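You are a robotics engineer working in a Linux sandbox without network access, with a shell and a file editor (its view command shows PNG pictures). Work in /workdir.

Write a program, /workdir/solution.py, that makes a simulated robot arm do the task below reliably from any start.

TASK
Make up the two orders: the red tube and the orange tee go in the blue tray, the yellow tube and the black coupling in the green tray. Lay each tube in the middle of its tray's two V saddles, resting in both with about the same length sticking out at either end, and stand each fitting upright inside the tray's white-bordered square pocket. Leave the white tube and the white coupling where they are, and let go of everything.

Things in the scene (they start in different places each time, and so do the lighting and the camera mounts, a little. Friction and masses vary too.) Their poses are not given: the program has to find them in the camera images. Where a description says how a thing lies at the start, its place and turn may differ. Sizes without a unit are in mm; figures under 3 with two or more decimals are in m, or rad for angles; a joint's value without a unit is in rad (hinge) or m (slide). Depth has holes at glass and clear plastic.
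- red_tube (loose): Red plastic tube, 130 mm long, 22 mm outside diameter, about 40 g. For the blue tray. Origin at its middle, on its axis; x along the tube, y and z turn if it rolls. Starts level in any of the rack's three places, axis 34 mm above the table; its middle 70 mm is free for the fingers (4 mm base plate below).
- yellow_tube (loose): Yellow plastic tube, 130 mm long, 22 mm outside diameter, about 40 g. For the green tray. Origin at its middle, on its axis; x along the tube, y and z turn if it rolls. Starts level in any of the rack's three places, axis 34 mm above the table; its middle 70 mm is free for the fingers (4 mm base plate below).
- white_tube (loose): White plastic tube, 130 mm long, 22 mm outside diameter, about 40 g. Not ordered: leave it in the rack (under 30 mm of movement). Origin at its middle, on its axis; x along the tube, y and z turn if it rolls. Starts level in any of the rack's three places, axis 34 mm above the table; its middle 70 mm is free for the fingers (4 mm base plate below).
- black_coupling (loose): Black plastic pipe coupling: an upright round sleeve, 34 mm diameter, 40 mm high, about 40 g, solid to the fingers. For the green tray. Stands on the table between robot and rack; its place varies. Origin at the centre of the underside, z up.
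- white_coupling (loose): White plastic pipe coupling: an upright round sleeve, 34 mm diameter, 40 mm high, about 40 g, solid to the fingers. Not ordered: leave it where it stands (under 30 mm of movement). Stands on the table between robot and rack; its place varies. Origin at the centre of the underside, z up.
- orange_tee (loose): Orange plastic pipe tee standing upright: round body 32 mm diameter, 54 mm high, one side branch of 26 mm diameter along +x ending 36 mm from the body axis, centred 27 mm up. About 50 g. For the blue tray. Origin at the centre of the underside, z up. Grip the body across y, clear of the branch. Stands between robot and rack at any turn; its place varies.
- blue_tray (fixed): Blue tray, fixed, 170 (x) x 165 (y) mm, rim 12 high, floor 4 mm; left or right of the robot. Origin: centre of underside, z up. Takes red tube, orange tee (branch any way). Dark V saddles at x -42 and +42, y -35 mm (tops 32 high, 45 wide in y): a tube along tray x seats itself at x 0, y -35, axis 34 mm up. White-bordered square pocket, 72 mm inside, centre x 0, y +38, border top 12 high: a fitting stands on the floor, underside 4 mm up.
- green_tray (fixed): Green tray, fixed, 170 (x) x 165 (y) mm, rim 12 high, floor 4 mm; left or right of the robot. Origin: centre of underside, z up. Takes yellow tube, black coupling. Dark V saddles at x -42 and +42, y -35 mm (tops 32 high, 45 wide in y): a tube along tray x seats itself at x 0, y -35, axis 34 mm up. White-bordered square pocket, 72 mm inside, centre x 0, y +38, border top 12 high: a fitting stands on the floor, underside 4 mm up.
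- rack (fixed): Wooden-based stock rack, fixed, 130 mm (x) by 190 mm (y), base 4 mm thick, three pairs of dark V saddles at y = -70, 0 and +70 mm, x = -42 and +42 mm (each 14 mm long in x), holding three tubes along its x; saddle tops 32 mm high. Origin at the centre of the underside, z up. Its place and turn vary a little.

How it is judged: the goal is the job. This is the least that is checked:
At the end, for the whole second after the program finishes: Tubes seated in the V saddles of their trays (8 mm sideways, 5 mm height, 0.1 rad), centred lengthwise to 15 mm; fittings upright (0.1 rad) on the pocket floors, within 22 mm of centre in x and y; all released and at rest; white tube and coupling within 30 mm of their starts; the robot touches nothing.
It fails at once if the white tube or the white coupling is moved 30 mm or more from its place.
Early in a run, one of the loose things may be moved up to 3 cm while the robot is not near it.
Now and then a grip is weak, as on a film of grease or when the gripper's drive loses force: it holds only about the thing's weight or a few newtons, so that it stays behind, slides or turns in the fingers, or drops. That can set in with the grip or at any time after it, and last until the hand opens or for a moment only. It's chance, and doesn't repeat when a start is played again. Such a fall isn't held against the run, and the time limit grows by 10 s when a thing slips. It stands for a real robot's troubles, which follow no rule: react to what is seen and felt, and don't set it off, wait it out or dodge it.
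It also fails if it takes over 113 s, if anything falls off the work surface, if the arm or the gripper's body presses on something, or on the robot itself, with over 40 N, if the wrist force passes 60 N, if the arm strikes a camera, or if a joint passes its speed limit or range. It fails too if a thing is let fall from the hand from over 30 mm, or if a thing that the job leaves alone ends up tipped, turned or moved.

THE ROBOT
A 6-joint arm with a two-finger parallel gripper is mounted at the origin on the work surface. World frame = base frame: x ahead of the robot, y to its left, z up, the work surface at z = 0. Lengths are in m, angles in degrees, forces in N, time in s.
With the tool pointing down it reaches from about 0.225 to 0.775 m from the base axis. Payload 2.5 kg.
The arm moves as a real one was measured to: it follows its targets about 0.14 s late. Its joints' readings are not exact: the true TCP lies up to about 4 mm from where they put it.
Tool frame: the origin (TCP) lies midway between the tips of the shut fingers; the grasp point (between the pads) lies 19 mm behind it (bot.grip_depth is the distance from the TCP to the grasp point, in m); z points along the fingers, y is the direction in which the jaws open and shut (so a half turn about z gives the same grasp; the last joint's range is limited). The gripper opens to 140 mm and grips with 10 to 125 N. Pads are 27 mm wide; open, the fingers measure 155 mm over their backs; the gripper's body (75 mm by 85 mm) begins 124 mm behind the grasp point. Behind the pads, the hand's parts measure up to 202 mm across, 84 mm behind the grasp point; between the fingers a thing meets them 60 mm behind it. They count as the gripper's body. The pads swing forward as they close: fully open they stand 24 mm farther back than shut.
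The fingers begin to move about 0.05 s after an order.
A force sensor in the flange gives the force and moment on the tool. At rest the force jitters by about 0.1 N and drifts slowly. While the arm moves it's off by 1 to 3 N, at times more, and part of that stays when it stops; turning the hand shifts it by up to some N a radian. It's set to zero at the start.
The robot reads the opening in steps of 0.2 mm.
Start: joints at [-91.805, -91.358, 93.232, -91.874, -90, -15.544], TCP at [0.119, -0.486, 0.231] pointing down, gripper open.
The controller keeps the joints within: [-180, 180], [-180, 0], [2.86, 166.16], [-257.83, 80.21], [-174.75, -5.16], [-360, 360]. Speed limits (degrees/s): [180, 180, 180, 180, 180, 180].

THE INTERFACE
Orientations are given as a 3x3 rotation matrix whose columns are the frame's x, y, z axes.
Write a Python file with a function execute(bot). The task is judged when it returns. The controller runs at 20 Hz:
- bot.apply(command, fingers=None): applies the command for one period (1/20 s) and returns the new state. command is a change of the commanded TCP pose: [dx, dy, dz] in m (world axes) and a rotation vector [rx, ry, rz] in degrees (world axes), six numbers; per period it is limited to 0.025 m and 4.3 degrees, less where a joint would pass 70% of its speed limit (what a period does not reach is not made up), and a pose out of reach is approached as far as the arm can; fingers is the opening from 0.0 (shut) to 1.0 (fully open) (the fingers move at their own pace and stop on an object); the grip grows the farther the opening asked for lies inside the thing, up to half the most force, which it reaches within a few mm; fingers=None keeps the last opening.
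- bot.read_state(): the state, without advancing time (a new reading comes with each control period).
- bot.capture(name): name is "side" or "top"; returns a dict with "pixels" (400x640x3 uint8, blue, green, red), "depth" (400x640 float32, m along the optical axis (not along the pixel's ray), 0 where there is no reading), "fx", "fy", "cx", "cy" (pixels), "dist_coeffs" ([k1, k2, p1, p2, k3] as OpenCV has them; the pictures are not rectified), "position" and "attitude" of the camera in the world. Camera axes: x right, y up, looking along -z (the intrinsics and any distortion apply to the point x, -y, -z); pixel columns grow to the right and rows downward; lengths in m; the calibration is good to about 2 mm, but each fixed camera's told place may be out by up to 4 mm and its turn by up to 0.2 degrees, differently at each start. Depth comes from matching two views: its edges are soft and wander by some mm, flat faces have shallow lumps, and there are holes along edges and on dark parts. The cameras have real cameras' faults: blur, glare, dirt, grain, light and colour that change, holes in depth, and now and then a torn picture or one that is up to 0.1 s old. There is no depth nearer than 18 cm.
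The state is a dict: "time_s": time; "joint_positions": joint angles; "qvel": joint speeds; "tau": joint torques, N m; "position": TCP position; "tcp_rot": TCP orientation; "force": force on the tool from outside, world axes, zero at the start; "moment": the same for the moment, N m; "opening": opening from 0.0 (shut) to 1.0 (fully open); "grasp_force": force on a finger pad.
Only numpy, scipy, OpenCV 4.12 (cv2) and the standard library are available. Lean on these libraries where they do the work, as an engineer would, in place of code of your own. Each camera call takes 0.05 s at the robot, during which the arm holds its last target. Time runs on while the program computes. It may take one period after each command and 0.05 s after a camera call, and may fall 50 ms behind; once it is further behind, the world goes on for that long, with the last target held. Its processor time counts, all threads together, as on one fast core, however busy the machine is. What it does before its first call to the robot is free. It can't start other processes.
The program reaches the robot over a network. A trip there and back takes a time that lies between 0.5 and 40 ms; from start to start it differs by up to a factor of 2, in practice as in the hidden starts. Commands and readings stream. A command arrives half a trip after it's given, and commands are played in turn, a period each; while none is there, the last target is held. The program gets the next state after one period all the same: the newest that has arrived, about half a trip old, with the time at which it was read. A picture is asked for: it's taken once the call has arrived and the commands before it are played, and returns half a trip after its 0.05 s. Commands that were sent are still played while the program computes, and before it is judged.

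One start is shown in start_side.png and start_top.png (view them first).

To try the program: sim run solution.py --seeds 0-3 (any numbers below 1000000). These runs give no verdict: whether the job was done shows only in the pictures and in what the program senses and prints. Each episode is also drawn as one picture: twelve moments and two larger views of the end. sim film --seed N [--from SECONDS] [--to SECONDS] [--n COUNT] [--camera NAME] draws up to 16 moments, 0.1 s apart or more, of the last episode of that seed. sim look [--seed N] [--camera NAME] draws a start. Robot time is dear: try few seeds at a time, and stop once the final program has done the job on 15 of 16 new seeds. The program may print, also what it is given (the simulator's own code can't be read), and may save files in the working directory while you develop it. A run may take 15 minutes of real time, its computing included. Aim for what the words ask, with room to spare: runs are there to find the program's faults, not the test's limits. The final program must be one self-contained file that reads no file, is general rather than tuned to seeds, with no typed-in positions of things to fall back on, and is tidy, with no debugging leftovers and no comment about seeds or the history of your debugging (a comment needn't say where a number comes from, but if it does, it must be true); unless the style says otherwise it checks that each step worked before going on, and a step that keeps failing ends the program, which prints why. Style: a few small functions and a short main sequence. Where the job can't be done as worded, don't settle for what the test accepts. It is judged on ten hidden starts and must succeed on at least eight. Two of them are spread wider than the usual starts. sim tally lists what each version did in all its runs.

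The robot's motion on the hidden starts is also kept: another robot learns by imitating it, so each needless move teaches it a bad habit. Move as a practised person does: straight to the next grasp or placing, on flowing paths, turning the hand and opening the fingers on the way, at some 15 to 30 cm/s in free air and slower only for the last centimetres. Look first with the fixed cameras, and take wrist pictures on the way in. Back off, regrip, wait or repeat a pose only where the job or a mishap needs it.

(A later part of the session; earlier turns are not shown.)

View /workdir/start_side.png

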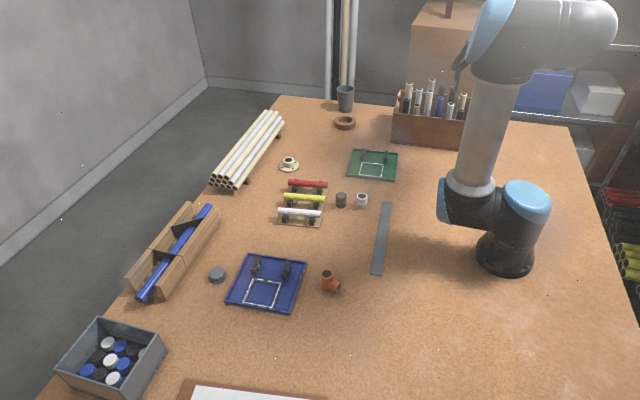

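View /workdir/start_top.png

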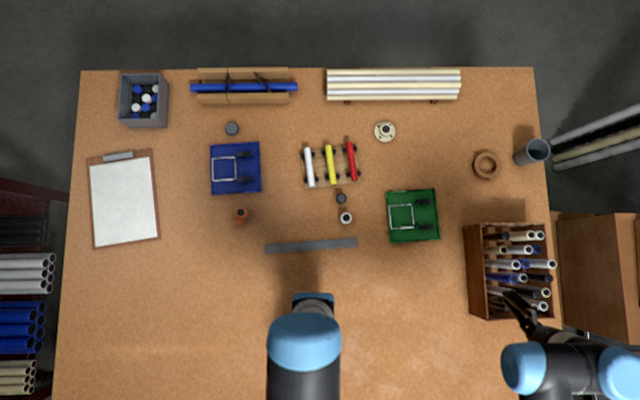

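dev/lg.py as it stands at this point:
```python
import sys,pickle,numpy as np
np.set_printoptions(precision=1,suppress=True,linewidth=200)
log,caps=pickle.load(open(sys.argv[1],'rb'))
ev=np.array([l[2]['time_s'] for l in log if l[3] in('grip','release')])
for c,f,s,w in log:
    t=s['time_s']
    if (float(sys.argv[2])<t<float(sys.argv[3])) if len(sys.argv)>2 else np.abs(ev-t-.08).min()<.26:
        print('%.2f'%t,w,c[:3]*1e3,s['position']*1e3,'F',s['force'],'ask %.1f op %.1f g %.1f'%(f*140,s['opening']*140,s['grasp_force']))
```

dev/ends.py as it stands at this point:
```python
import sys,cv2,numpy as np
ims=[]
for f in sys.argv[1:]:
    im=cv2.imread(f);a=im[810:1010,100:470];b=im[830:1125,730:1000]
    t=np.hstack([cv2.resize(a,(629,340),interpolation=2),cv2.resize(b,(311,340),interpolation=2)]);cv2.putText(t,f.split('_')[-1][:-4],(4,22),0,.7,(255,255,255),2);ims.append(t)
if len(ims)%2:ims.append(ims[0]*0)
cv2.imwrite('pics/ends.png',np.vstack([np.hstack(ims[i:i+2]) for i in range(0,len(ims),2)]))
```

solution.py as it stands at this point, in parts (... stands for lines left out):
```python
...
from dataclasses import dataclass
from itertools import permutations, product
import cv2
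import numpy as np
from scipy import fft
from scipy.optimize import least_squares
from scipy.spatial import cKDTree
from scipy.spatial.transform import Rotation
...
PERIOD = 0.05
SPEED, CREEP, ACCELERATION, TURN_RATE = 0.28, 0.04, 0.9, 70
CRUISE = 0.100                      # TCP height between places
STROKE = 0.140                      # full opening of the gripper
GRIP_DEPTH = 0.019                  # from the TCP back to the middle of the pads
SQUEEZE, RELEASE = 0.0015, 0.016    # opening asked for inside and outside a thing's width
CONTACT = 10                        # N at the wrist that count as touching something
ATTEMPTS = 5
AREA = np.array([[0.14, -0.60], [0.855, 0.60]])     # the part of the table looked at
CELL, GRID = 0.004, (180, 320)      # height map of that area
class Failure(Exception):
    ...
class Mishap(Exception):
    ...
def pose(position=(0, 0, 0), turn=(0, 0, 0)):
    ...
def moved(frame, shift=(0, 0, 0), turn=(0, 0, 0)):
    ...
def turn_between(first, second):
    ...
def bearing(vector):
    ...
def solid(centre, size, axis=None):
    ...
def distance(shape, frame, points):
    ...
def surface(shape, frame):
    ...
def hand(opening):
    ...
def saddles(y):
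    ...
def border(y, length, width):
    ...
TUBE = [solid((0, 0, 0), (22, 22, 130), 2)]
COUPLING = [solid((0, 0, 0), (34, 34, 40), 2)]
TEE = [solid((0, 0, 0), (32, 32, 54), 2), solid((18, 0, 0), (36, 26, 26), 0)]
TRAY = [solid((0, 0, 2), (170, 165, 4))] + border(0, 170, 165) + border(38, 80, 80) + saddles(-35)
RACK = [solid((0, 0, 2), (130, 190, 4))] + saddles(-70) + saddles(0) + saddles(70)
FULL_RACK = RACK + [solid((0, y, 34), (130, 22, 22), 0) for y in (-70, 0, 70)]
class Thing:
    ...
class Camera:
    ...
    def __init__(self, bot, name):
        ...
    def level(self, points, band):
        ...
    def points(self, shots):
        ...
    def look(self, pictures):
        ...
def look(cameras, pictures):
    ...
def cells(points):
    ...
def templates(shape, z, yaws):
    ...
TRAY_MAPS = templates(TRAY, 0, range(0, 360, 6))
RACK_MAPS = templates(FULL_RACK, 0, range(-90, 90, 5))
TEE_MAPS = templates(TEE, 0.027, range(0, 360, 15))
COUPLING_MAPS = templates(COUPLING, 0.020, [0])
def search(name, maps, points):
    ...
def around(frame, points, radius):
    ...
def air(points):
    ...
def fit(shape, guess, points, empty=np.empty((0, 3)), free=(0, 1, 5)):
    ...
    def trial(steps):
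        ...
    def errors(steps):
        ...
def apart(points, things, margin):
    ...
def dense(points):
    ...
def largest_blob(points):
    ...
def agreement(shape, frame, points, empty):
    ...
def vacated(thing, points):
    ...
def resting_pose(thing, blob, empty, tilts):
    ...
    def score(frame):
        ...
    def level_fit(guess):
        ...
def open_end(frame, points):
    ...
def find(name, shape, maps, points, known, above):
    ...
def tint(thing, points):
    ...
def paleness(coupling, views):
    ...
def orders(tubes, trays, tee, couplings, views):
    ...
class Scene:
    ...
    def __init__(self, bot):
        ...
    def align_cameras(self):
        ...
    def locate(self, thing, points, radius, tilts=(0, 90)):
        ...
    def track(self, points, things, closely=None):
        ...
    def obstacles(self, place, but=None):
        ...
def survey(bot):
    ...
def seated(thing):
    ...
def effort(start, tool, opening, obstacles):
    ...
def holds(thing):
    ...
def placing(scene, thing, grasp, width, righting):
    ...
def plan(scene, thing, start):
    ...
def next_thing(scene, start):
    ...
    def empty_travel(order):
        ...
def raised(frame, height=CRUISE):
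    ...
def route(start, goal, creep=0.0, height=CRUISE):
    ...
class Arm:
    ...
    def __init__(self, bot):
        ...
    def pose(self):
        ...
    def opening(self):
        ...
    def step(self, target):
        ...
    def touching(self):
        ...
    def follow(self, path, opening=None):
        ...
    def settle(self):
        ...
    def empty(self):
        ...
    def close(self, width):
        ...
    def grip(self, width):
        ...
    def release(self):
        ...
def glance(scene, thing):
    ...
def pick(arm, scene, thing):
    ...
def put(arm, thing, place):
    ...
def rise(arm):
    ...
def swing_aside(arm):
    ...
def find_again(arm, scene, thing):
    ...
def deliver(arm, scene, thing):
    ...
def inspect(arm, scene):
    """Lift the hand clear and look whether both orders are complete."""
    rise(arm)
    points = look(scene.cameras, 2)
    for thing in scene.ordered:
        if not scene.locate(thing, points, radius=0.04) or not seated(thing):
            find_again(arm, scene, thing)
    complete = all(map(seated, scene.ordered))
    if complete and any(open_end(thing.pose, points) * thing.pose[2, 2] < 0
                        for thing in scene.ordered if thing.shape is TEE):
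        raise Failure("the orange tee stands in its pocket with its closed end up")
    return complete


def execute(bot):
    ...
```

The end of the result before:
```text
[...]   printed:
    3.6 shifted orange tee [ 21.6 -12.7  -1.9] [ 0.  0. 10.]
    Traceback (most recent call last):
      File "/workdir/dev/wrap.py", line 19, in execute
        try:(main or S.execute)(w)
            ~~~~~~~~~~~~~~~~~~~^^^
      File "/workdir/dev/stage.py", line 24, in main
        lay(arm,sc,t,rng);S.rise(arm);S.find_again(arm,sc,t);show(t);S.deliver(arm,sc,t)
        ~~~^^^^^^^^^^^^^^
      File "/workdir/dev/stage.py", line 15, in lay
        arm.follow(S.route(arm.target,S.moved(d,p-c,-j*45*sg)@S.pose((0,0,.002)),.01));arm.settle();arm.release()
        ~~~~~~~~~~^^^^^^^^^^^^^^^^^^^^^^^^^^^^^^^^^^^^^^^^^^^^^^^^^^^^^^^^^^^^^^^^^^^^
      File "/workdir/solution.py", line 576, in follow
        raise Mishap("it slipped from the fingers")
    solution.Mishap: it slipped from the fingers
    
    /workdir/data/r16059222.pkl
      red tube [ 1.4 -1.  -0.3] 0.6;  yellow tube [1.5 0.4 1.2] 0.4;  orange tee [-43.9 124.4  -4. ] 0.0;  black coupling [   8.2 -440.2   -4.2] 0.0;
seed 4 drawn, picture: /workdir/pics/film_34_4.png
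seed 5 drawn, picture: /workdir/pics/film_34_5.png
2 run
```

```bash
cd /workdir; python3 dev/lg.py data/r16059222.pkl 13.6 17; python3 dev/ends.py pics/film_34_*
```

View /workdir/pics/ends.png

```text
13.61 follow [ -3.4 -12.4   0. ] [548.3 105.9  99.7] F [-0.1 -1.1  0.9] ask 76.0 op 75.9 g 0.0
13.66 follow [ -3.4 -12.4   0. ] [544.9  93.5  99.7] F [ 0.4 -2.2  0.3] ask 76.0 op 75.9 g 0.0
13.71 follow [ -3.4 -12.4   0. ] [541.5  81.1  99.7] F [ 0.1 -1.3 -0.3] ask 76.0 op 75.9 g 0.0
13.76 follow [ -3.4 -12.4   0. ] [538.1  68.7  99.7] F [ 1.4 -2.   0.7] ask 76.0 op 75.9 g 0.0
13.81 follow [ -3.4 -12.4   0. ] [534.7  56.4  99.7] F [ 0.9 -2.3  0.1] ask 76.0 op 75.9 g 0.0
13.86 follow [ -3.4 -12.4   0. ] [531.3  44.   99.7] F [ 0.4 -1.6  0.7] ask 76.0 op 75.9 g 0.0
13.91 follow [ -3.4 -12.4   0. ] [528.   31.6  99.7] F [ 1.  -1.2  0.6] ask 76.0 op 75.9 g 0.0
13.96 follow [ -3.4 -12.4   0. ] [524.6  19.2  99.7] F [ 1.4 -0.9  0.9] ask 76.0 op 75.9 g 0.0
14.01 follow [ -3.4 -12.4   0. ] [521.2   6.8  99.7] F [ 1.2 -0.7  0.8] ask 76.0 op 75.9 g 0.0
14.06 follow [ -3.4 -12.4   0. ] [517.8  -5.6  99.7] F [ 0.7 -1.5 -0.5] ask 76.0 op 75.9 g 0.0
14.11 follow [ -3.4 -12.4   0. ] [514.5 -18.   99.7] F [ 0.1 -0.8  0.5] ask 76.0 op 75.9 g 0.0
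14.16 follow [ -3.4 -12.4   0. ] [511.1 -30.4  99.7] F [-0.  -1.   0.6] ask 76.0 op 75.9 g 0.0
14.21 follow [ -3.4 -12.4   0. ] [507.8 -42.8  99.6] F [ 1.6 -0.1  0.8] ask 76.0 op 75.9 g 0.0
14.26 follow [ -3.4 -12.4  -0.2] [504.5 -55.2  99.6] F [ 1.8 -0.8 -0.6] ask 76.0 op 75.9 g 0.0
14.31 follow [ -3.4 -12.4  -1.9] [501.2 -67.5  99.6] F [ 1.9 -0.2  0.5] ask 76.0 op 75.9 g 0.0
14.36 follow [ -3.4 -12.2  -5.2] [497.9 -79.9  99.3] F [ 1.9 -0.9  0.8] ask 76.0 op 75.9 g 0.0
14.41 follow [-2.5 -9.1 -9. ] [494.8 -92.3  98.2] F [ 2.3 -0.7  1.9] ask 76.0 op 75.9 g 0.0
14.46 follow [ -1.3  -4.7 -10.8] [ 491.7 -104.3   95.1] F [ 1.6 -1.4  2. ] ask 76.0 op 75.9 g 0.0
14.51 follow [ -0.5  -1.7 -10.6] [ 488.8 -114.8   89.4] F [ 1.  -1.2  1.4] ask 76.0 op 75.9 g 0.0
14.56 follow [-0.  -0.1 -9.5] [ 486.3 -122.6   81.4] F [ 0.8 -2.   1.8] ask 76.0 op 75.9 g 0.0
14.61 follow [ 0.   0.  -8.3] [ 484.5 -127.7   72.3] F [ 1.2 -1.4  0.7] ask 76.0 op 75.9 g 0.0
14.66 follow [ 0.   0.  -7.1] [ 483.4 -130.6   63. ] F [ 0.8 -1.2  0.7] ask 76.0 op 75.9 g 0.0
14.71 follow [ 0.   0.  -5.9] [ 482.8 -132.1   54.1] F [ 1.3 -0.8  0.6] ask 76.0 op 75.9 g 0.0
14.76 follow [ 0.   0.  -4.6] [ 482.5 -132.8   46.1] F [ 1.5 -0.9  0.9] ask 76.0 op 75.9 g 0.0
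14.81 follow [ 0.   0.  -3.2] [ 482.4 -133.2   39.1] F [ 0.6 -1.5  0.1] ask 76.0 op 75.9 g 0.0
14.86 close [0. 0. 0.] [ 482.3 -133.3   33.2] F [ 1.7 -1.  -0.1] ask 50.5 op 75.9 g 0.0
14.91 close [0. 0. 0.] [ 482.1 -133.4   28.8] F [ 1.2 -1.2 -0.7] ask 50.5 op 72.0 g 0.0
14.96 close [0. 0. 0.] [ 482.1 -133.5   26.2] F [ 1.3 -0.5  0.5] ask 50.5 op 59.8 g 0.0
15.01 close [0. 0. 0.] [ 482.2 -133.6   25. ] F [-1.9  4.5 13.1] ask 50.5 op 51.4 g 13.4
15.06 close [0. 0. 0.] [ 482.3 -133.8   24.9] F [-4.   5.3 13.2] ask 50.5 op 51.1 g 16.5
15.11 follow [0.  0.  2.3] [ 482.4 -133.8   24.8] F [-6.3  6.6 17.8] ask 50.5 op 51.1 g 16.9
15.16 follow [0.  0.  4.5] [ 482.3 -133.8   24.9] F [-4.8  5.  13.1] ask 50.5 op 51.1 g 16.6
15.21 follow [0.  0.  6.7] [ 482.2 -133.5   25.4] F [ 0.7 -0.8 -1.3] ask 50.5 op 51.1 g 13.7
15.26 follow [0. 0. 9.] [ 482.  -133.4   27.6] F [ 0.7 -0.4 -1.6] ask 50.5 op 51.1 g 13.8
15.31 follow [ 0.   0.  11.2] [ 482.  -133.5   32.1] F [ 1.3 -1.  -2.3] ask 50.5 op 51.6 g 5.7
15.36 follow [-0.2  0.6 13.5] [ 482.  -133.5   38.7] F [ 1.4 -1.1 -2. ] ask 50.5 op 51.8 g 2.8
15.41 follow [-0.9  2.7 13.7] [ 482.1 -133.4   47.4] F [ 1.1 -0.8 -1.6] ask 50.5 op 50.9 g 0.3
```

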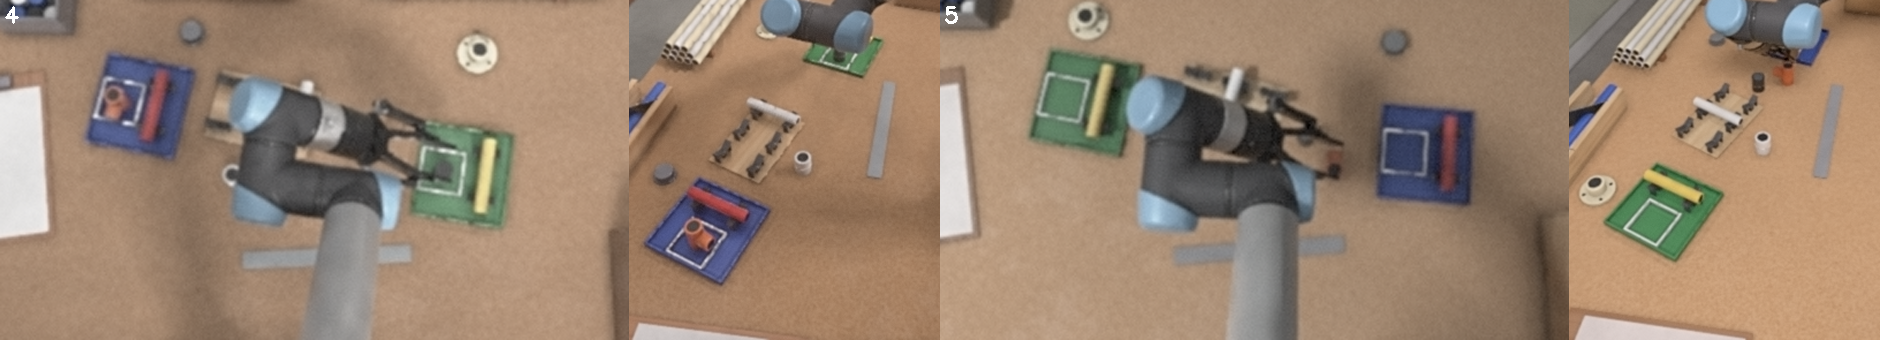

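```bash
cd /workdir; sed -i 's/thing.pose\[2, 2\] < 0$/thing.pose[2, 2] < -1/' solution.py; sed -n 1,420p solution.py
```

```bash
cd /workdir; sed -n '421,$p' solution.py
```

```text
"""Make up two plumbing orders: one tube and one fitting into each of two trays.

Things are found by fitting their shapes to the two cameras' depth and told apart
by colour. Poses are 4x4 matrices, lengths are in m and angles in degrees.
"""
from dataclasses import dataclass
from itertools import permutations, product

import cv2
import numpy as np
from scipy import fft
from scipy.optimize import least_squares
from scipy.spatial import cKDTree
from scipy.spatial.transform import Rotation

cv2.setNumThreads(1)

PERIOD = 0.05
SPEED, CREEP, ACCELERATION, TURN_RATE = 0.28, 0.04, 0.9, 70
CRUISE = 0.100                      # TCP height between places
STROKE = 0.140                      # full opening of the gripper
GRIP_DEPTH = 0.019                  # from the TCP back to the middle of the pads
SQUEEZE, RELEASE = 0.0015, 0.016    # opening asked for inside and outside a thing's width
CONTACT = 10                        # N at the wrist that count as touching something
ATTEMPTS = 5
AREA = np.array([[0.14, -0.60], [0.855, 0.60]])     # the part of the table looked at
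CELL, GRID = 0.004, (180, 320)      # height map of that area


class Failure(Exception):
    """The job cannot go on."""


class Mishap(Exception):
    """A step went wrong and is worth another try."""


# ---------------------------------------------------------------- geometry

def pose(position=(0, 0, 0), turn=(0, 0, 0)):
    matrix = np.eye(4)
    matrix[:3, :3] = cv2.Rodrigues(np.radians(np.array(turn, float)))[0]
    matrix[:3, 3] = position
    return matrix


def moved(frame, shift=(0, 0, 0), turn=(0, 0, 0)):
    """The frame shifted, and turned about its own origin, in world axes."""
    result = pose(turn=turn) @ frame
    result[:3, 3] = frame[:3, 3] + shift
    return result


def turn_between(first, second):
    return Rotation.from_matrix(second[:3, :3] @ first[:3, :3].T).as_rotvec(degrees=True)


def bearing(vector):
    return np.degrees(np.arctan2(vector[1], vector[0]))


def solid(centre, size, axis=None):
    """A box, or a cylinder along the numbered axis, given in mm. A shape is a list of these."""
    return np.array(centre) / 1000, np.array(size) / 2000, axis


def distance(shape, frame, points):
    """Approximate signed distance of each point from the shape's surface."""
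    local = frame[:3, :3].T @ (points[:, :3] - frame[:3, 3]).T
    nearest = np.inf
    for centre, half, axis in shape:
        off = np.abs(local - centre[:, None])
        if axis is not None:
            off[axis - 1] = np.hypot(off[axis - 1], off[axis - 2])
        nearest = np.minimum(nearest, (off - half[:, None]).max(axis=0))
    return nearest


def surface(shape, frame):
    """Points spread over the shape's surface."""
    extent = np.max([np.abs(centre) + half for centre, half, _ in shape], axis=0)
    lattice = np.stack(np.meshgrid(*[np.linspace(-e, e, int(e / 0.002)) for e in extent]), -1)
    lattice = lattice.reshape(-1, 3) @ frame[:3, :3].T + frame[:3, 3]
    return lattice[np.abs(distance(shape, frame, lattice) + 0.001) < 0.0015]


def hand(opening):
    """The fingers, their linkage and the gripper's body, in the tool frame."""
    gap = 1000 * opening
    return [solid((0, side * (gap / 2 + 5), -36), (27, 10, 72)) for side in (-1, 1)] + [
        solid((0, 0, -107), (36, gap + 70, 70)), solid((0, 0, -192), (75, 136, 100))]


def saddles(y):
    return [solid((x, y, 14), (14, 42, 28)) for x in (-42, 42)]


def border(y, length, width):
    return [wall for side in (-1, 1) for wall in (
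        solid((side * (length / 2 - 2), y, 6), (4, width, 12)),
        solid((0, y + side * (width / 2 - 2), 6), (length, 4, 12)))]


# Loose things have their origin at their middle and z along their body.
TUBE = [solid((0, 0, 0), (22, 22, 130), 2)]
COUPLING = [solid((0, 0, 0), (34, 34, 40), 2)]
TEE = [solid((0, 0, 0), (32, 32, 54), 2), solid((18, 0, 0), (36, 26, 26), 0)]
TRAY = [solid((0, 0, 2), (170, 165, 4))] + border(0, 170, 165) + border(38, 80, 80) + saddles(-35)
RACK = [solid((0, 0, 2), (130, 190, 4))] + saddles(-70) + saddles(0) + saddles(70)
FULL_RACK = RACK + [solid((0, y, 34), (130, 22, 22), 0) for y in (-70, 0, 70)]


@dataclass(eq=False)
class Thing:
    name: str
    shape: list
    pose: np.ndarray
    seat: np.ndarray = None         # where an ordered thing belongs


# ---------------------------------------------------------------- seeing

class Camera:
    """A fixed camera as a source of points: rows of place (3), colour (3) and ray (3)."""

    def __init__(self, bot, name):
        self.bot, self.name = bot, name
        shots = [bot.capture(name) for _ in range(3)]
        shot = shots[0]
        matrix = np.array([[shot["fx"], 0, shot["cx"]], [0, shot["fy"], shot["cy"]], [0, 0, 1]])
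        pixels = np.indices(shot["depth"].shape, float)[::-1].reshape(2, -1).T
        flat = cv2.undistortPoints(pixels[:, None], matrix, np.array(shot["dist_coeffs"]))[:, 0]
        rays = np.c_[flat * (1, -1), -np.ones(len(flat))] @ np.transpose(shot["attitude"])
        self.origin = np.array(shot["position"], float)
        on_table = self.origin[:2] - rays[:, :2] * self.origin[2] / rays[:, 2:]
        self.used = np.flatnonzero(((on_table > AREA[0]) & (on_table < AREA[1])).all(axis=1))
        self.rays = rays[self.used]
        for band in (0.015, 0.005):
            self.level(self.points(shots), band)
        self.first = self.points(shots)

    def level(self, points, band):
        """Correct the camera's height and tilt so that the table lies at z = 0."""
        table = points[np.abs(points[:, 2]) < band]
        terms = np.c_[table[:, :2] - self.origin[:2], np.ones(len(table))]
        slope_x, slope_y, height = np.linalg.lstsq(terms, table[:, 2], rcond=None)[0]
        self.rays = Rotation.from_rotvec((-slope_y, slope_x, 0)).apply(self.rays)
        self.origin[2] -= height

    def points(self, shots):
        """Merge pictures, leaving out readings that disagree or float between two surfaces."""
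        depths = np.array([shot["depth"] for shot in shots])
        depth = depths.sum(axis=0) / np.maximum((depths > 0).sum(axis=0, dtype=np.float32), 1)
        far, near = cv2.dilate(depth, None), cv2.erode(np.where(depth > 0, depth, 9), None)
        good = ((depth > 0) & (depths.max(axis=0) - depth < 0.015)
                & (np.minimum(far - depth, depth - near) < 0.016))
        places = self.origin + self.rays * depth.reshape(-1, 1)[self.used]
        colours = np.mean([shot["pixels"].reshape(-1, 3)[self.used] for shot in shots], axis=0)
        return np.c_[places, colours, self.rays][good.ravel()[self.used] & (places[:, 2] > -0.02)]

    def look(self, pictures):
        return self.points([self.bot.capture(self.name) for _ in range(pictures)])


def look(cameras, pictures):
    return np.vstack([camera.look(pictures) for camera in cameras])


def cells(points):
    index = np.rint((points[:, :2] - AREA[0]) / CELL).astype(int)
    return tuple(np.clip(index, 0, np.subtract(GRID, 1)).T)


def templates(shape, z, yaws):
    """The shape's height map at each yaw, prepared for `search`."""
    reach = int(max(np.hypot(*(abs(centre) + half)[:2]) for centre, half, _ in shape) / CELL) + 4
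    size = 2 * reach + 1
    lattice = np.mgrid[-reach:reach + 1, -reach:reach + 1, :60].reshape(3, -1).T * (CELL, CELL, 0.001)
    inside = distance(shape, pose((0, 0, z)), lattice) < 0.0015
    top = np.float32(inside * lattice[:, 2]).reshape(size, size, -1).max(axis=2)
    result = []
    for yaw in yaws:
        heights = cv2.warpAffine(top, cv2.getRotationMatrix2D((reach, reach), yaw, 1), top.shape,
                                 flags=cv2.INTER_NEAREST)
        body = np.float32(heights > 0)
        weights = body + cv2.dilate(body, None, iterations=2) - cv2.dilate(body, None)
        spectra = fft.rfft2([weights, -2 * heights], GRID).conj() / np.sum(heights ** 2)
        result.append((pose((*(AREA[0] + reach * CELL), z), (0, 0, yaw)), spectra))
    return result


TRAY_MAPS = templates(TRAY, 0, range(0, 360, 6))
RACK_MAPS = templates(FULL_RACK, 0, range(-90, 90, 5))
TEE_MAPS = templates(TEE, 0.027, range(0, 360, 15))
COUPLING_MAPS = templates(COUPLING, 0.020, [0])


def search(name, maps, points):
    """The rough pose at which a template best matches the points' height map."""
    heights = np.full(GRID, -1.0, np.float32)
    np.maximum.at(heights, cells(points), np.float32(points[:, 2]))
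    heights = np.where(heights > -1, heights, cv2.medianBlur(heights, 3)).clip(0, 0.1)
    seen = fft.rfft2([heights ** 2, heights])
    errors = 1 + np.array([fft.irfft2((seen * spectra).sum(axis=0)) for _, spectra in maps])
    best, row, column = np.unravel_index(errors.argmin(), errors.shape)
    if errors.min() > 0.6:
        raise Failure(f"no {name} in view")
    return moved(maps[best][0], (row * CELL, column * CELL, 0))


def around(frame, points, radius):
    return points[np.hypot(*(points[:, :2] - frame[:2, 3]).T) < radius]


def air(points):
    """Places that the rays crossed on their way to the points, and so known to be empty."""
    rises = np.arange(0.010, 0.07, 0.007)[:, None, None]
    return (points[:, :3] + rises * points[:, 6:] / points[:, 8:]).reshape(-1, 3)


def fit(shape, guess, points, empty=np.empty((0, 3)), free=(0, 1, 5)):
    """Move a shape onto the points near it and out of the empty places.

    `free` picks what may change from x, y, z and the turns about them.
    """
    points = points[(distance(shape, guess, points) < 0.012) & (points[:, 2] > 0.007), :3]
    places = np.vstack([points, empty[distance(shape, guess, empty) < 0.005]])
    freedoms = np.eye(6)[list(free)]

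    def trial(steps):
        change = steps @ freedoms
        return moved(guess, change[:3] / 1000, change[3:])

    def errors(steps):
        on, off = np.split(1000 * distance(shape, trial(steps), places), [len(points)])
        return np.concatenate([on, np.minimum(off, 0), 0.05 * steps])

    return trial(least_squares(errors, np.zeros(len(freedoms)), loss="cauchy", f_scale=3,
                               x_scale=4, ftol=1e-3, max_nfev=20).x)


def apart(points, things, margin):
    """The points that are no nearer than the margin to any of the things."""
    for thing in things:
        points = points[distance(thing.shape, thing.pose, points) > margin]
    return points


def dense(points):
    """The places of the points, without the stray ones."""
    places = points[:, :3]
    return places[cKDTree(places).query(places, [7], distance_upper_bound=0.010)[0][:, 0] < 1]


def largest_blob(points):
    image = np.zeros(GRID, np.uint8)
    image[cells(points)] = 1
    labels = cv2.connectedComponents(cv2.dilate(image, None, iterations=2))[1][cells(points)]
    return points[labels == np.bincount(labels, minlength=1).argmax()]


def agreement(shape, frame, points, empty):
    """Up to 1: how well the points lie on the shape, less the empty places inside it."""
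    on = np.exp(-(distance(shape, frame, points) / 0.005) ** 2).sum()
    return (on - np.sum(distance(shape, frame, empty) < -0.002)) / len(points)


def vacated(thing, points):
    """Whether the cameras see through the place where the thing should be."""
    empty = air(around(thing.pose, points, 0.12))
    return np.sum(distance(thing.shape, thing.pose, empty) < -0.004) > 5


def resting_pose(thing, blob, empty, tilts):
    """The pose that best explains a blob of points, standing (tilt 0) or lying (tilt 90).

    The known pose, and then the known attitude, hold unless another is clearly better.
    """
    def score(frame):
        return agreement(shape, frame, blob, empty)

    def level_fit(guess):
        return fit(shape, guess, blob, empty, free=(0, 1, 2, 5))

    shape, middle = thing.shape, blob[:, :2].mean(axis=0)
    radius, _, half_length = shape[0][1]
    fits = []
    for tilt in tilts:
        centre = (*middle, np.percentile(blob[:, 2], 85) - (radius if tilt else half_length))
        attitude = pose((-0.005 if shape is TEE else 0, 0, 0), (tilt, 0, 0))
        yaws = range(0, 360 if shape is TEE else 180 if tilt else 1, 15)
        guesses = sorted((pose(centre, (0, 0, yaw)) @ attitude for yaw in yaws), key=score, reverse=True)
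        fits += map(level_fit, guesses[:1] if shape is TUBE else guesses[:7:3])
    level = max(fits, key=score)
    slid = level_fit(moved(thing.pose, (*(middle - thing.pose[:2, 3]), 0)))
    leaning = fit(shape, level, blob, empty, free=range(6))
    options = ((level_fit(thing.pose), 0.07), (slid, 0.05), (level, 0), (leaning, -0.08))
    return max(options, key=lambda option: score(option[0]) + option[1])[0]


def open_end(frame, points):
    """Positive if the tee's dark bore is at the frame's +z end, negative at -z, 0 if no end shows."""
    points = points[(distance(TEE, frame, points) < 0.008) & (points[:, 2] > 0.006)]
    orange = 1 - points[:, 3] / (points[:, 5] + 1)
    rays = points[:, 6:] / np.linalg.norm(points[:, 6:], axis=1, keepdims=True)
    evidence = 0
    for sign in (-1, 1):
        outward = sign * frame[:3, 2]
        miss = np.linalg.norm(np.cross(points[:, :3] - frame[:3, 3] - 0.027 * outward, rays), axis=1)
        on_end = (miss < 0.006) & (rays @ outward < -0.3)
        evidence += sign * np.sum(0.75 * np.median(orange) - orange[on_end])
    return evidence


def find(name, shape, maps, points, known, above):
    """Find one more thing of this shape by what stands above a height; add it to the known ones."""
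    points = apart(points, known, 0.007)
    guess = search(name, maps, points[points[:, 2] > above])
    known.append(Thing(name, shape, fit(shape, guess, around(guess, points, 0.13))))
    return known[-1]


def tint(thing, points):
    """The shares of blue, green and red in the thing's colour."""
    colour = points[distance(thing.shape[:1], thing.pose, points) < 0.003, 3:6].sum(axis=0) + 1
    return colour / colour.sum()


def paleness(coupling, views):
    """Blue light from the coupling's rim and wall, against that from the table around it."""
    ratios = []
    for points in views:
        radius = np.linalg.norm(points[:, :2] - coupling.pose[:2, 3], axis=1)
        sleeve = points[(radius > 0.011) & (radius < 0.019) & (points[:, 2] > 0.010), 3]
        ratios.extend(sleeve / np.median(points[(radius < 0.06) & (points[:, 2] < 0.005), 3]))
    return np.mean(ratios)


def orders(tubes, trays, tee, couplings, views):
    """Pick out the ordered things by colour and give each its seat."""
    points = np.vstack(views)
    points = points[points[:, 2] > 0.003]
    red = max(tubes, key=lambda tube: tint(tube, points) @ (0, -1, 1))
    yellow = max(tubes, key=lambda tube: tint(tube, points) @ (-1, 1, 0))
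    blue, green = sorted(trays, key=lambda tray: tint(tray, points) @ (-1, 1, 0))
    black, white = sorted(couplings, key=lambda coupling: paleness(coupling, views))
    if red is yellow or paleness(white, views) < 1.2 * paleness(black, views):
        raise Failure("the colours cannot be told apart")
    in_saddles = pose((0, -0.035, 0.034), (0, 90, 0))
    red.name, red.seat = "red tube", blue.pose @ in_saddles
    yellow.name, yellow.seat = "yellow tube", green.pose @ in_saddles
    black.name, black.seat = "black coupling", green.pose @ pose((0, 0.038, 0.024))
    tee.seat = blue.pose @ pose((0, 0.038, 0.031))
    return [red, yellow, tee, black]


class Scene:
    """Where everything is: surveyed at the start, and updated by later looks."""

    def __init__(self, bot):
        self.cameras = self.top, self.side = Camera(bot, "top"), Camera(bot, "side")
        rack = Thing("rack", RACK, self.align_cameras())
        points = np.vstack([camera.first for camera in self.cameras])
        points = apart(points[points[:, 2] > 0.003], [rack], 0.005)
        slots = [rack.pose @ pose((0, y, 0.034), (0, 90, 0)) for y in (-0.07, 0, 0.07)]
        tubes = [Thing("tube", TUBE, fit(TUBE, slot, points)) for slot in slots]
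        self.things = known = [rack] + tubes
        trays = [find("tray", TRAY, TRAY_MAPS, points, known, 0) for _ in range(2)]
        tee = find("orange tee", TEE, TEE_MAPS, points, known, 0.012)
        couplings = [find("coupling", COUPLING, COUPLING_MAPS, points, known, 0.034) for _ in range(2)]
        self.loose = tubes + couplings + [tee]
        self.ordered = orders(tubes, trays, tee, couplings, [camera.first for camera in self.cameras])
        self.clutter = cKDTree(dense(apart(points[points[:, 2] > 0.009], known, 0.015)))

    def align_cameras(self):
        """Shift both cameras to agree on the rack's place, and return its pose."""
        guess = search("rack", RACK_MAPS, np.vstack([camera.first for camera in self.cameras]))
        fits = [fit(FULL_RACK, guess, around(guess, camera.first, 0.13)) for camera in self.cameras]
        rack = moved(fits[0], (fits[1] - fits[0])[:3, 3] / 2, turn_between(*fits) / 2)
        for camera, seen in zip(self.cameras, fits):
            camera.origin += (rack - seen)[:3, 3]
            camera.first[:, :3] += (rack - seen)[:3, 3]
        return rack

    def locate(self, thing, points, radius, tilts=(0, 90)):
        """Find the thing again, in what nothing else explains; False if it is not clearly seen."""
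        new = points[(points[:, 2] > 0.011) & (points[:, 2] < 0.08)]
        new = new[distance(thing.shape, thing.pose, new) < radius]
        new = apart(new, [other for other in self.things if other is not thing], 0.005)
        new = dense(new[self.clutter.query(new[:, :3], distance_upper_bound=0.009)[0] > 1])
        blob = largest_blob(new)
        if len(blob) < 40:
            return False
        empty = air(around(pose(blob.mean(axis=0)), points, 0.15))
        empty = empty[(np.abs(empty - blob.mean(axis=0)) < np.ptp(blob, axis=0) * 0.5 + 0.02).all(axis=1)]
        found = resting_pose(thing, blob, empty, tilts)
        if agreement(thing.shape, found, blob, empty) < 0.4:
            return False
        if thing.shape is TEE and abs(found[2, 2]) < 0.5 and open_end(found, points) < 0:
            found = found @ pose(turn=(180, 0, 0))
        if distance(thing.shape, thing.pose, surface(thing.shape, found)).max() > 0.0065:
            thing.pose = found
        return True

    def track(self, points, things, closely=None):
        """Follow those of the things that have slid from their places; one is checked closely."""
        for thing in things:
            if thing is closely or vacated(thing, points):
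                self.locate(thing, points, 0.04, [0] if abs(thing.pose[2, 2]) > 0.7 else [90])

    def obstacles(self, place, but=None):
        """Points on everything around a place."""
        near = [thing for thing in self.things
                if thing is not but and np.linalg.norm((thing.pose - place)[:3, 3]) < 0.18]
        points = np.vstack([self.clutter.data] + [surface(thing.shape, thing.pose) for thing in near])
        return points[(np.linalg.norm(points[:, :2] - place[:2, 3], axis=1) < 0.05 + points[:, 2])
                      & (points[:, 2] > 0.006)]


def survey(bot):
```

```text
    for _ in range(ATTEMPTS - 1):
        try:
            return Scene(bot)
        except Failure as failure:
            print(f"Looking again: {failure}.")
    return Scene(bot)


# ---------------------------------------------------------------- planning

def seated(thing):
    """Whether the thing is where its order wants it."""
    across, sideways, along = np.abs((np.linalg.inv(thing.seat) @ thing.pose)[:3, 3])
    aligned = abs(thing.seat[:3, 2] @ thing.pose[:3, 2]) > np.cos(np.radians(6))
    if thing.shape is TUBE:
        return aligned and max(across, sideways) < 0.006 and along < 0.011
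    return aligned and max(across, sideways) < 0.015 and along < 0.007


def effort(start, tool, opening, obstacles):
    """The cost, in degrees of turning, of a tool pose: crowding and a far-flung wrist add to it."""
    gap = distance(hand(opening), tool, obstacles).min(initial=0.014)
    wrist = (tool @ (0, 0, -0.33, 1))[:2]
    if not 0.22 < np.linalg.norm(wrist) < 0.80:
        return np.inf
    return (np.linalg.norm(turn_between(start, tool)) + 2 * (14 - 1000 * gap) ** 2
            + 1000 * np.linalg.norm(wrist - (0.5, 0)))


def holds(thing):
    """Ways to hold a thing, as (tool pose, width, turn that rights the thing).

    The jaws close level and across the body. For a thing that has toppled, the hand
    leans one way by part of the turn at the grasp, and the other way at the placing.
    """
    branch, _, axis, middle = thing.pose[:3].T
    if abs(axis[2]) > 0.99:
        heading, step, tops = branch, 90 if thing.shape is TEE else 10, [axis * np.sign(axis[2])]
    elif abs(axis[2]) > 0.5:
        heading, step, tops = axis, 180, [axis * np.sign(axis[2])]
    else:
        heading, step, tops = axis, 180, [axis, -axis] if thing.shape is COUPLING else [axis]
    for yaw, top in product(bearing(heading) + np.arange(0, 360, step), tops):
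        down = pose(middle, (0, 0, yaw)) @ pose(turn=(180, 0, 0))
        ahead, jaws, width = down[:3, 0], down[:3, 1], 2 * thing.shape[0][1][0]
        if thing.shape is TEE and abs(jaws @ branch) > 0.7:
            down, width = moved(down, 0.010 * branch), 0.052
        lean = bearing((top[2], top @ ahead))
        if thing.shape is TUBE:
            lean = lean % 180 - 90
        tool = moved(down, turn=-0.42 * lean * jaws) @ pose((0, 0, GRIP_DEPTH))
        tip = tool[2, 3] - 0.0135 * abs(tool[2, 0])
        too_low = max(0, np.clip(middle[2] - 0.008, 0.005, 0.011) - tip)
        yield tool @ pose((0, 0, too_low / tool[2, 2])), width, lean * jaws


def placing(scene, thing, grasp, width, righting):
    """The easiest tool pose that puts the thing, so held, just above its seat."""
    righted = moved(thing.pose, (thing.seat - thing.pose)[:3, 3] + (0, 0, 0.001), righting)
    yaws = range(-180, 180, 10)
    if thing.shape is TUBE:
        yaws = bearing(thing.seat[:, 2]) - bearing(righted[:, 2]) + np.array([0, 180])
    obstacles = scene.obstacles(thing.seat, but=thing)
    places = [moved(righted, turn=(0, 0, yaw)) @ np.linalg.inv(thing.pose) @ grasp for yaw in yaws]
    return min(places, key=lambda place: effort(grasp, place, width + RELEASE, obstacles))


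def plan(scene, thing, start):
    """The easiest grasp, its opening and width, and the placing that goes with it."""
    options, obstacles = [], scene.obstacles(thing.pose)
    for (tool, width, righting), play in product(holds(thing), (0.032, 0.022, 0.016, 0.012)):
        over_branch = 160 * (width > 0.04)          # only for a tee that is hemmed in or lying
        cost = effort(start, tool, width + play, obstacles) + over_branch
        options.append((cost, tool, width + play, width, righting))
    cost, grasp, opening, width, righting = min(options, key=lambda option: option[0])
    if cost == np.inf:
        raise Failure(f"the {thing.name} is out of reach")
    return grasp, opening, width, placing(scene, thing, grasp, width, righting)


def next_thing(scene, start):
    """The thing to fetch next for the shortest way through the rest of the job."""
    def empty_travel(order):
        origins = [start] + [thing.seat for thing in order]
        return sum(np.linalg.norm((thing.pose - origin)[:2, 3]) for thing, origin in zip(order, origins))

    order = min(permutations(thing for thing in scene.ordered if not seated(thing)), key=empty_travel)
    return order[0] if order else None


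def raised(frame, height=CRUISE):
    return moved(frame, (0, 0, max(0, height - frame[2, 3])))


def route(start, goal, creep=0.0, height=CRUISE):
    """One pose a period: up, over and down with rounded corners, creeping at the end."""
    turn = turn_between(start, goal)
    # The turn is a fourth coordinate. Tilting is slower, as it asks more of the joints.
    sweep = np.linalg.norm(turn * (1.5, 1.5, 1)) * SPEED / TURN_RATE + 1e-6
    frames = start, raised(start, height), raised(goal, height), goal
    corners = np.c_[[frame[:3, 3] for frame in frames], (0, 0, sweep, sweep)]
    t = np.linspace(0, 1, 20)[:, None]
    curve = [corners[:1]]
    for end, corner, other, share in ((*corners[:3], t), (*corners[:0:-1], 1 - t)):
        over = (other - corner) * min(0.5, 0.07 / np.linalg.norm(other - corner))
        curve.append(corner + (1 - share) ** 2 * 0.55 * (end - corner) + share ** 2 * over)
    curve = np.vstack(curve + [corners[3:]])
    steps = np.diff(curve, axis=0)
    lengths = np.r_[0, np.cumsum(np.maximum(np.linalg.norm(steps[:, :3], axis=1), steps[:, 3]))]
    path, gone, speed = [], 0, 0
    while gone < lengths[-1]:
        braking = np.sqrt(CREEP ** 2 + ACCELERATION * max(0, lengths[-1] - creep - gone))
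        speed = min(SPEED, speed + ACCELERATION * PERIOD, braking)
        gone += speed * PERIOD
        *position, turned = (np.interp(gone, lengths, column) for column in curve.T)
        path.append(moved(start, position - start[:3, 3], turn * turned / sweep))
    return path


# ---------------------------------------------------------------- moving

class Arm:
    """Plays paths while watching the wrist force and the grip."""

    def __init__(self, bot):
        self.bot, self.state = bot, bot.read_state()
        self.target, self.fingers = self.pose(), self.opening()
        self.free_force = self.state["force"]       # the reading without contact, which drifts
        self.held = False

    def pose(self):
        frame = pose(self.state["position"])
        frame[:3, :3] = self.state["tcp_rot"]
        return frame

    def opening(self):
        return self.state["opening"] * STROKE

    def step(self, target):
        command = np.r_[(target - self.target)[:3, 3], turn_between(self.target, target)]
        self.state, self.target = self.bot.apply(command, self.fingers / STROKE), target

    def touching(self):
        change = self.state["force"] - self.free_force
        self.free_force = self.free_force + np.clip(change, -0.3, 0.3)
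        return np.linalg.norm(change) > CONTACT

    def follow(self, path, opening=None):
        """Play a path, setting the opening once clear of things; False if a contact stops it."""
        for target in path:
            if opening and self.state["position"][2] > 0.06:
                self.fingers = opening
            rising = target[2, 3] > self.state["position"][2] + 0.0005
            self.step(target)
            if self.held and self.empty():
                raise Mishap("it slipped from the fingers")
            if self.touching() and not rising:
                self.step(self.pose())
                return False
        return True

    def settle(self):
        """Wait for the arm to catch up with its target, or take the pose that it has reached."""
        for _ in range(12):
            if np.linalg.norm((self.pose() - self.target)[:3, 3]) < 0.0015 or self.touching():
                return
            self.step(self.target)
        self.target = self.pose()

    def empty(self):
        return self.opening() < self.fingers + 0.0005 and self.state["grasp_force"] < 1

    def close(self, width):
        """Close lightly, so that a jammed thing slides before the wrist is overloaded."""
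        self.fingers = width - SQUEEZE
        for count in range(12):
            before = self.opening()
            self.step(self.target)
            if count > 2 and abs(self.opening() - before) < 0.0005 and before < width + 0.008:
                return not self.empty()
        return False

    def grip(self, width):
        """Take hold, opening and closing again if the grip feels weak."""
        for _ in range(3):
            if not self.close(width):
                raise Mishap("the fingers did not close on its body")
            if self.state["grasp_force"] > 5:
                self.held = True
                return
            self.release()
        raise Mishap("the grip stays weak")

    def release(self):
        self.held, self.fingers = False, self.opening() + RELEASE
        for _ in range(10):
            self.step(self.target)
            if self.opening() > self.fingers - 0.004:
                return


def glance(scene, thing):
    """Update the scene from the side camera; True if the thing or a neighbour has moved."""
    points, before = scene.side.look(1), [other.pose for other in scene.loose]
    scene.track(points, scene.loose, closely=thing)
    if vacated(thing, points):
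        raise Mishap("it is not where it was")
    return any(distance(other.shape, other.pose, thing.pose[None, :3, 3])[0] < 0.06
               for other, old in zip(scene.loose, before) if other.pose is not old)


def pick(arm, scene, thing):
    """Grasp a thing, with a glance as the descent begins. Returns the tool pose for placing it."""
    grasp, opening, width, place = plan(scene, thing, arm.target)
    path = route(arm.target, grasp)
    descent = max(i for i, frame in enumerate(path) if frame[2, 3] > CRUISE - 0.015) + 1
    if not arm.follow(path[:descent], opening):
        raise Mishap("the hand met something on the way")
    path = path[descent:]
    if glance(scene, thing):
        grasp, opening, width, place = plan(scene, thing, arm.target)
        path = route(arm.target, grasp, height=arm.target[2, 3])
    if not arm.follow(path, opening) and arm.target[2, 3] > grasp[2, 3] + 0.006:
        raise Mishap("the fingers landed on something")
    arm.grip(width)
    return place


def put(arm, thing, place):
    """Carry the held thing to its place, set it down and let go."""
    in_hand = np.linalg.inv(arm.target) @ thing.pose
    for _ in range(3):
        if arm.follow(route(arm.target, place, creep=0.008)):
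            arm.settle()
        short = (arm.pose() - place)[:3, 3]
        if np.hypot(*short[:2]) < 0.012 and short[2] < 0.045:
            break
    else:
        raise Failure(f"the {thing.name} cannot be brought to its tray")
    if short[2] > 0.008:
        raise Mishap("it touched down early")
    arm.release()
    thing.pose = place @ in_hand


def rise(arm):
    arm.follow(route(arm.target, raised(arm.target)))
    arm.settle()


def swing_aside(arm):
    """Swing the arm up and away from the side camera, uncovering what lay beneath it."""
    angle = max(bearing(arm.target[:, 3]) - 30, -60)
    place = (pose(turn=(0, 0, angle)) @ (0.45, 0, 0.25, 1))[:3]
    aside = pose(place, (0, 0, bearing(arm.target[:, 0]))) @ pose(turn=(180, 0, 0))
    arm.follow(route(arm.target, aside))


def find_again(arm, scene, thing):
    """Look over the whole table until the thing is seen at rest."""
    for _ in range(25):
        points, before = look(scene.cameras, 2), thing.pose
        scene.track(points, [other for other in scene.loose if other is not thing])
        if not scene.locate(thing, points, radius=2):
            swing_aside(arm)
        elif thing.pose is before:
            return
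    raise Failure(f"the {thing.name} cannot be found at rest")


def deliver(arm, scene, thing):
    for _ in range(ATTEMPTS):
        try:
            return put(arm, thing, pick(arm, scene, thing))
        except Mishap as mishap:
            print(f"The {thing.name}: {mishap}.")
            arm.release()
            rise(arm)
            find_again(arm, scene, thing)
            if seated(thing):
                return
    raise Failure(f"the {thing.name} was not delivered in {ATTEMPTS} attempts")


def inspect(arm, scene):
    """Lift the hand clear and look whether both orders are complete."""
    rise(arm)
    points = look(scene.cameras, 2)
    for thing in scene.ordered:
        if not scene.locate(thing, points, radius=0.04) or not seated(thing):
            find_again(arm, scene, thing)
    complete = all(map(seated, scene.ordered))
    if complete and any(open_end(thing.pose, points) * thing.pose[2, 2] < -1
                        for thing in scene.ordered if thing.shape is TEE):
        raise Failure("the orange tee stands in its pocket with its closed end up")
    return complete


def execute(bot):
    try:
        scene, arm = survey(bot), Arm(bot)
        for _ in range(12):
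            if thing := next_thing(scene, arm.target):
                deliver(arm, scene, thing)
            elif inspect(arm, scene):
                print("Both orders are made up.")
                return
        raise Failure("the things do not stay in their places")
    except Failure as failure:
        print(f"Stopped: {failure}.")
```

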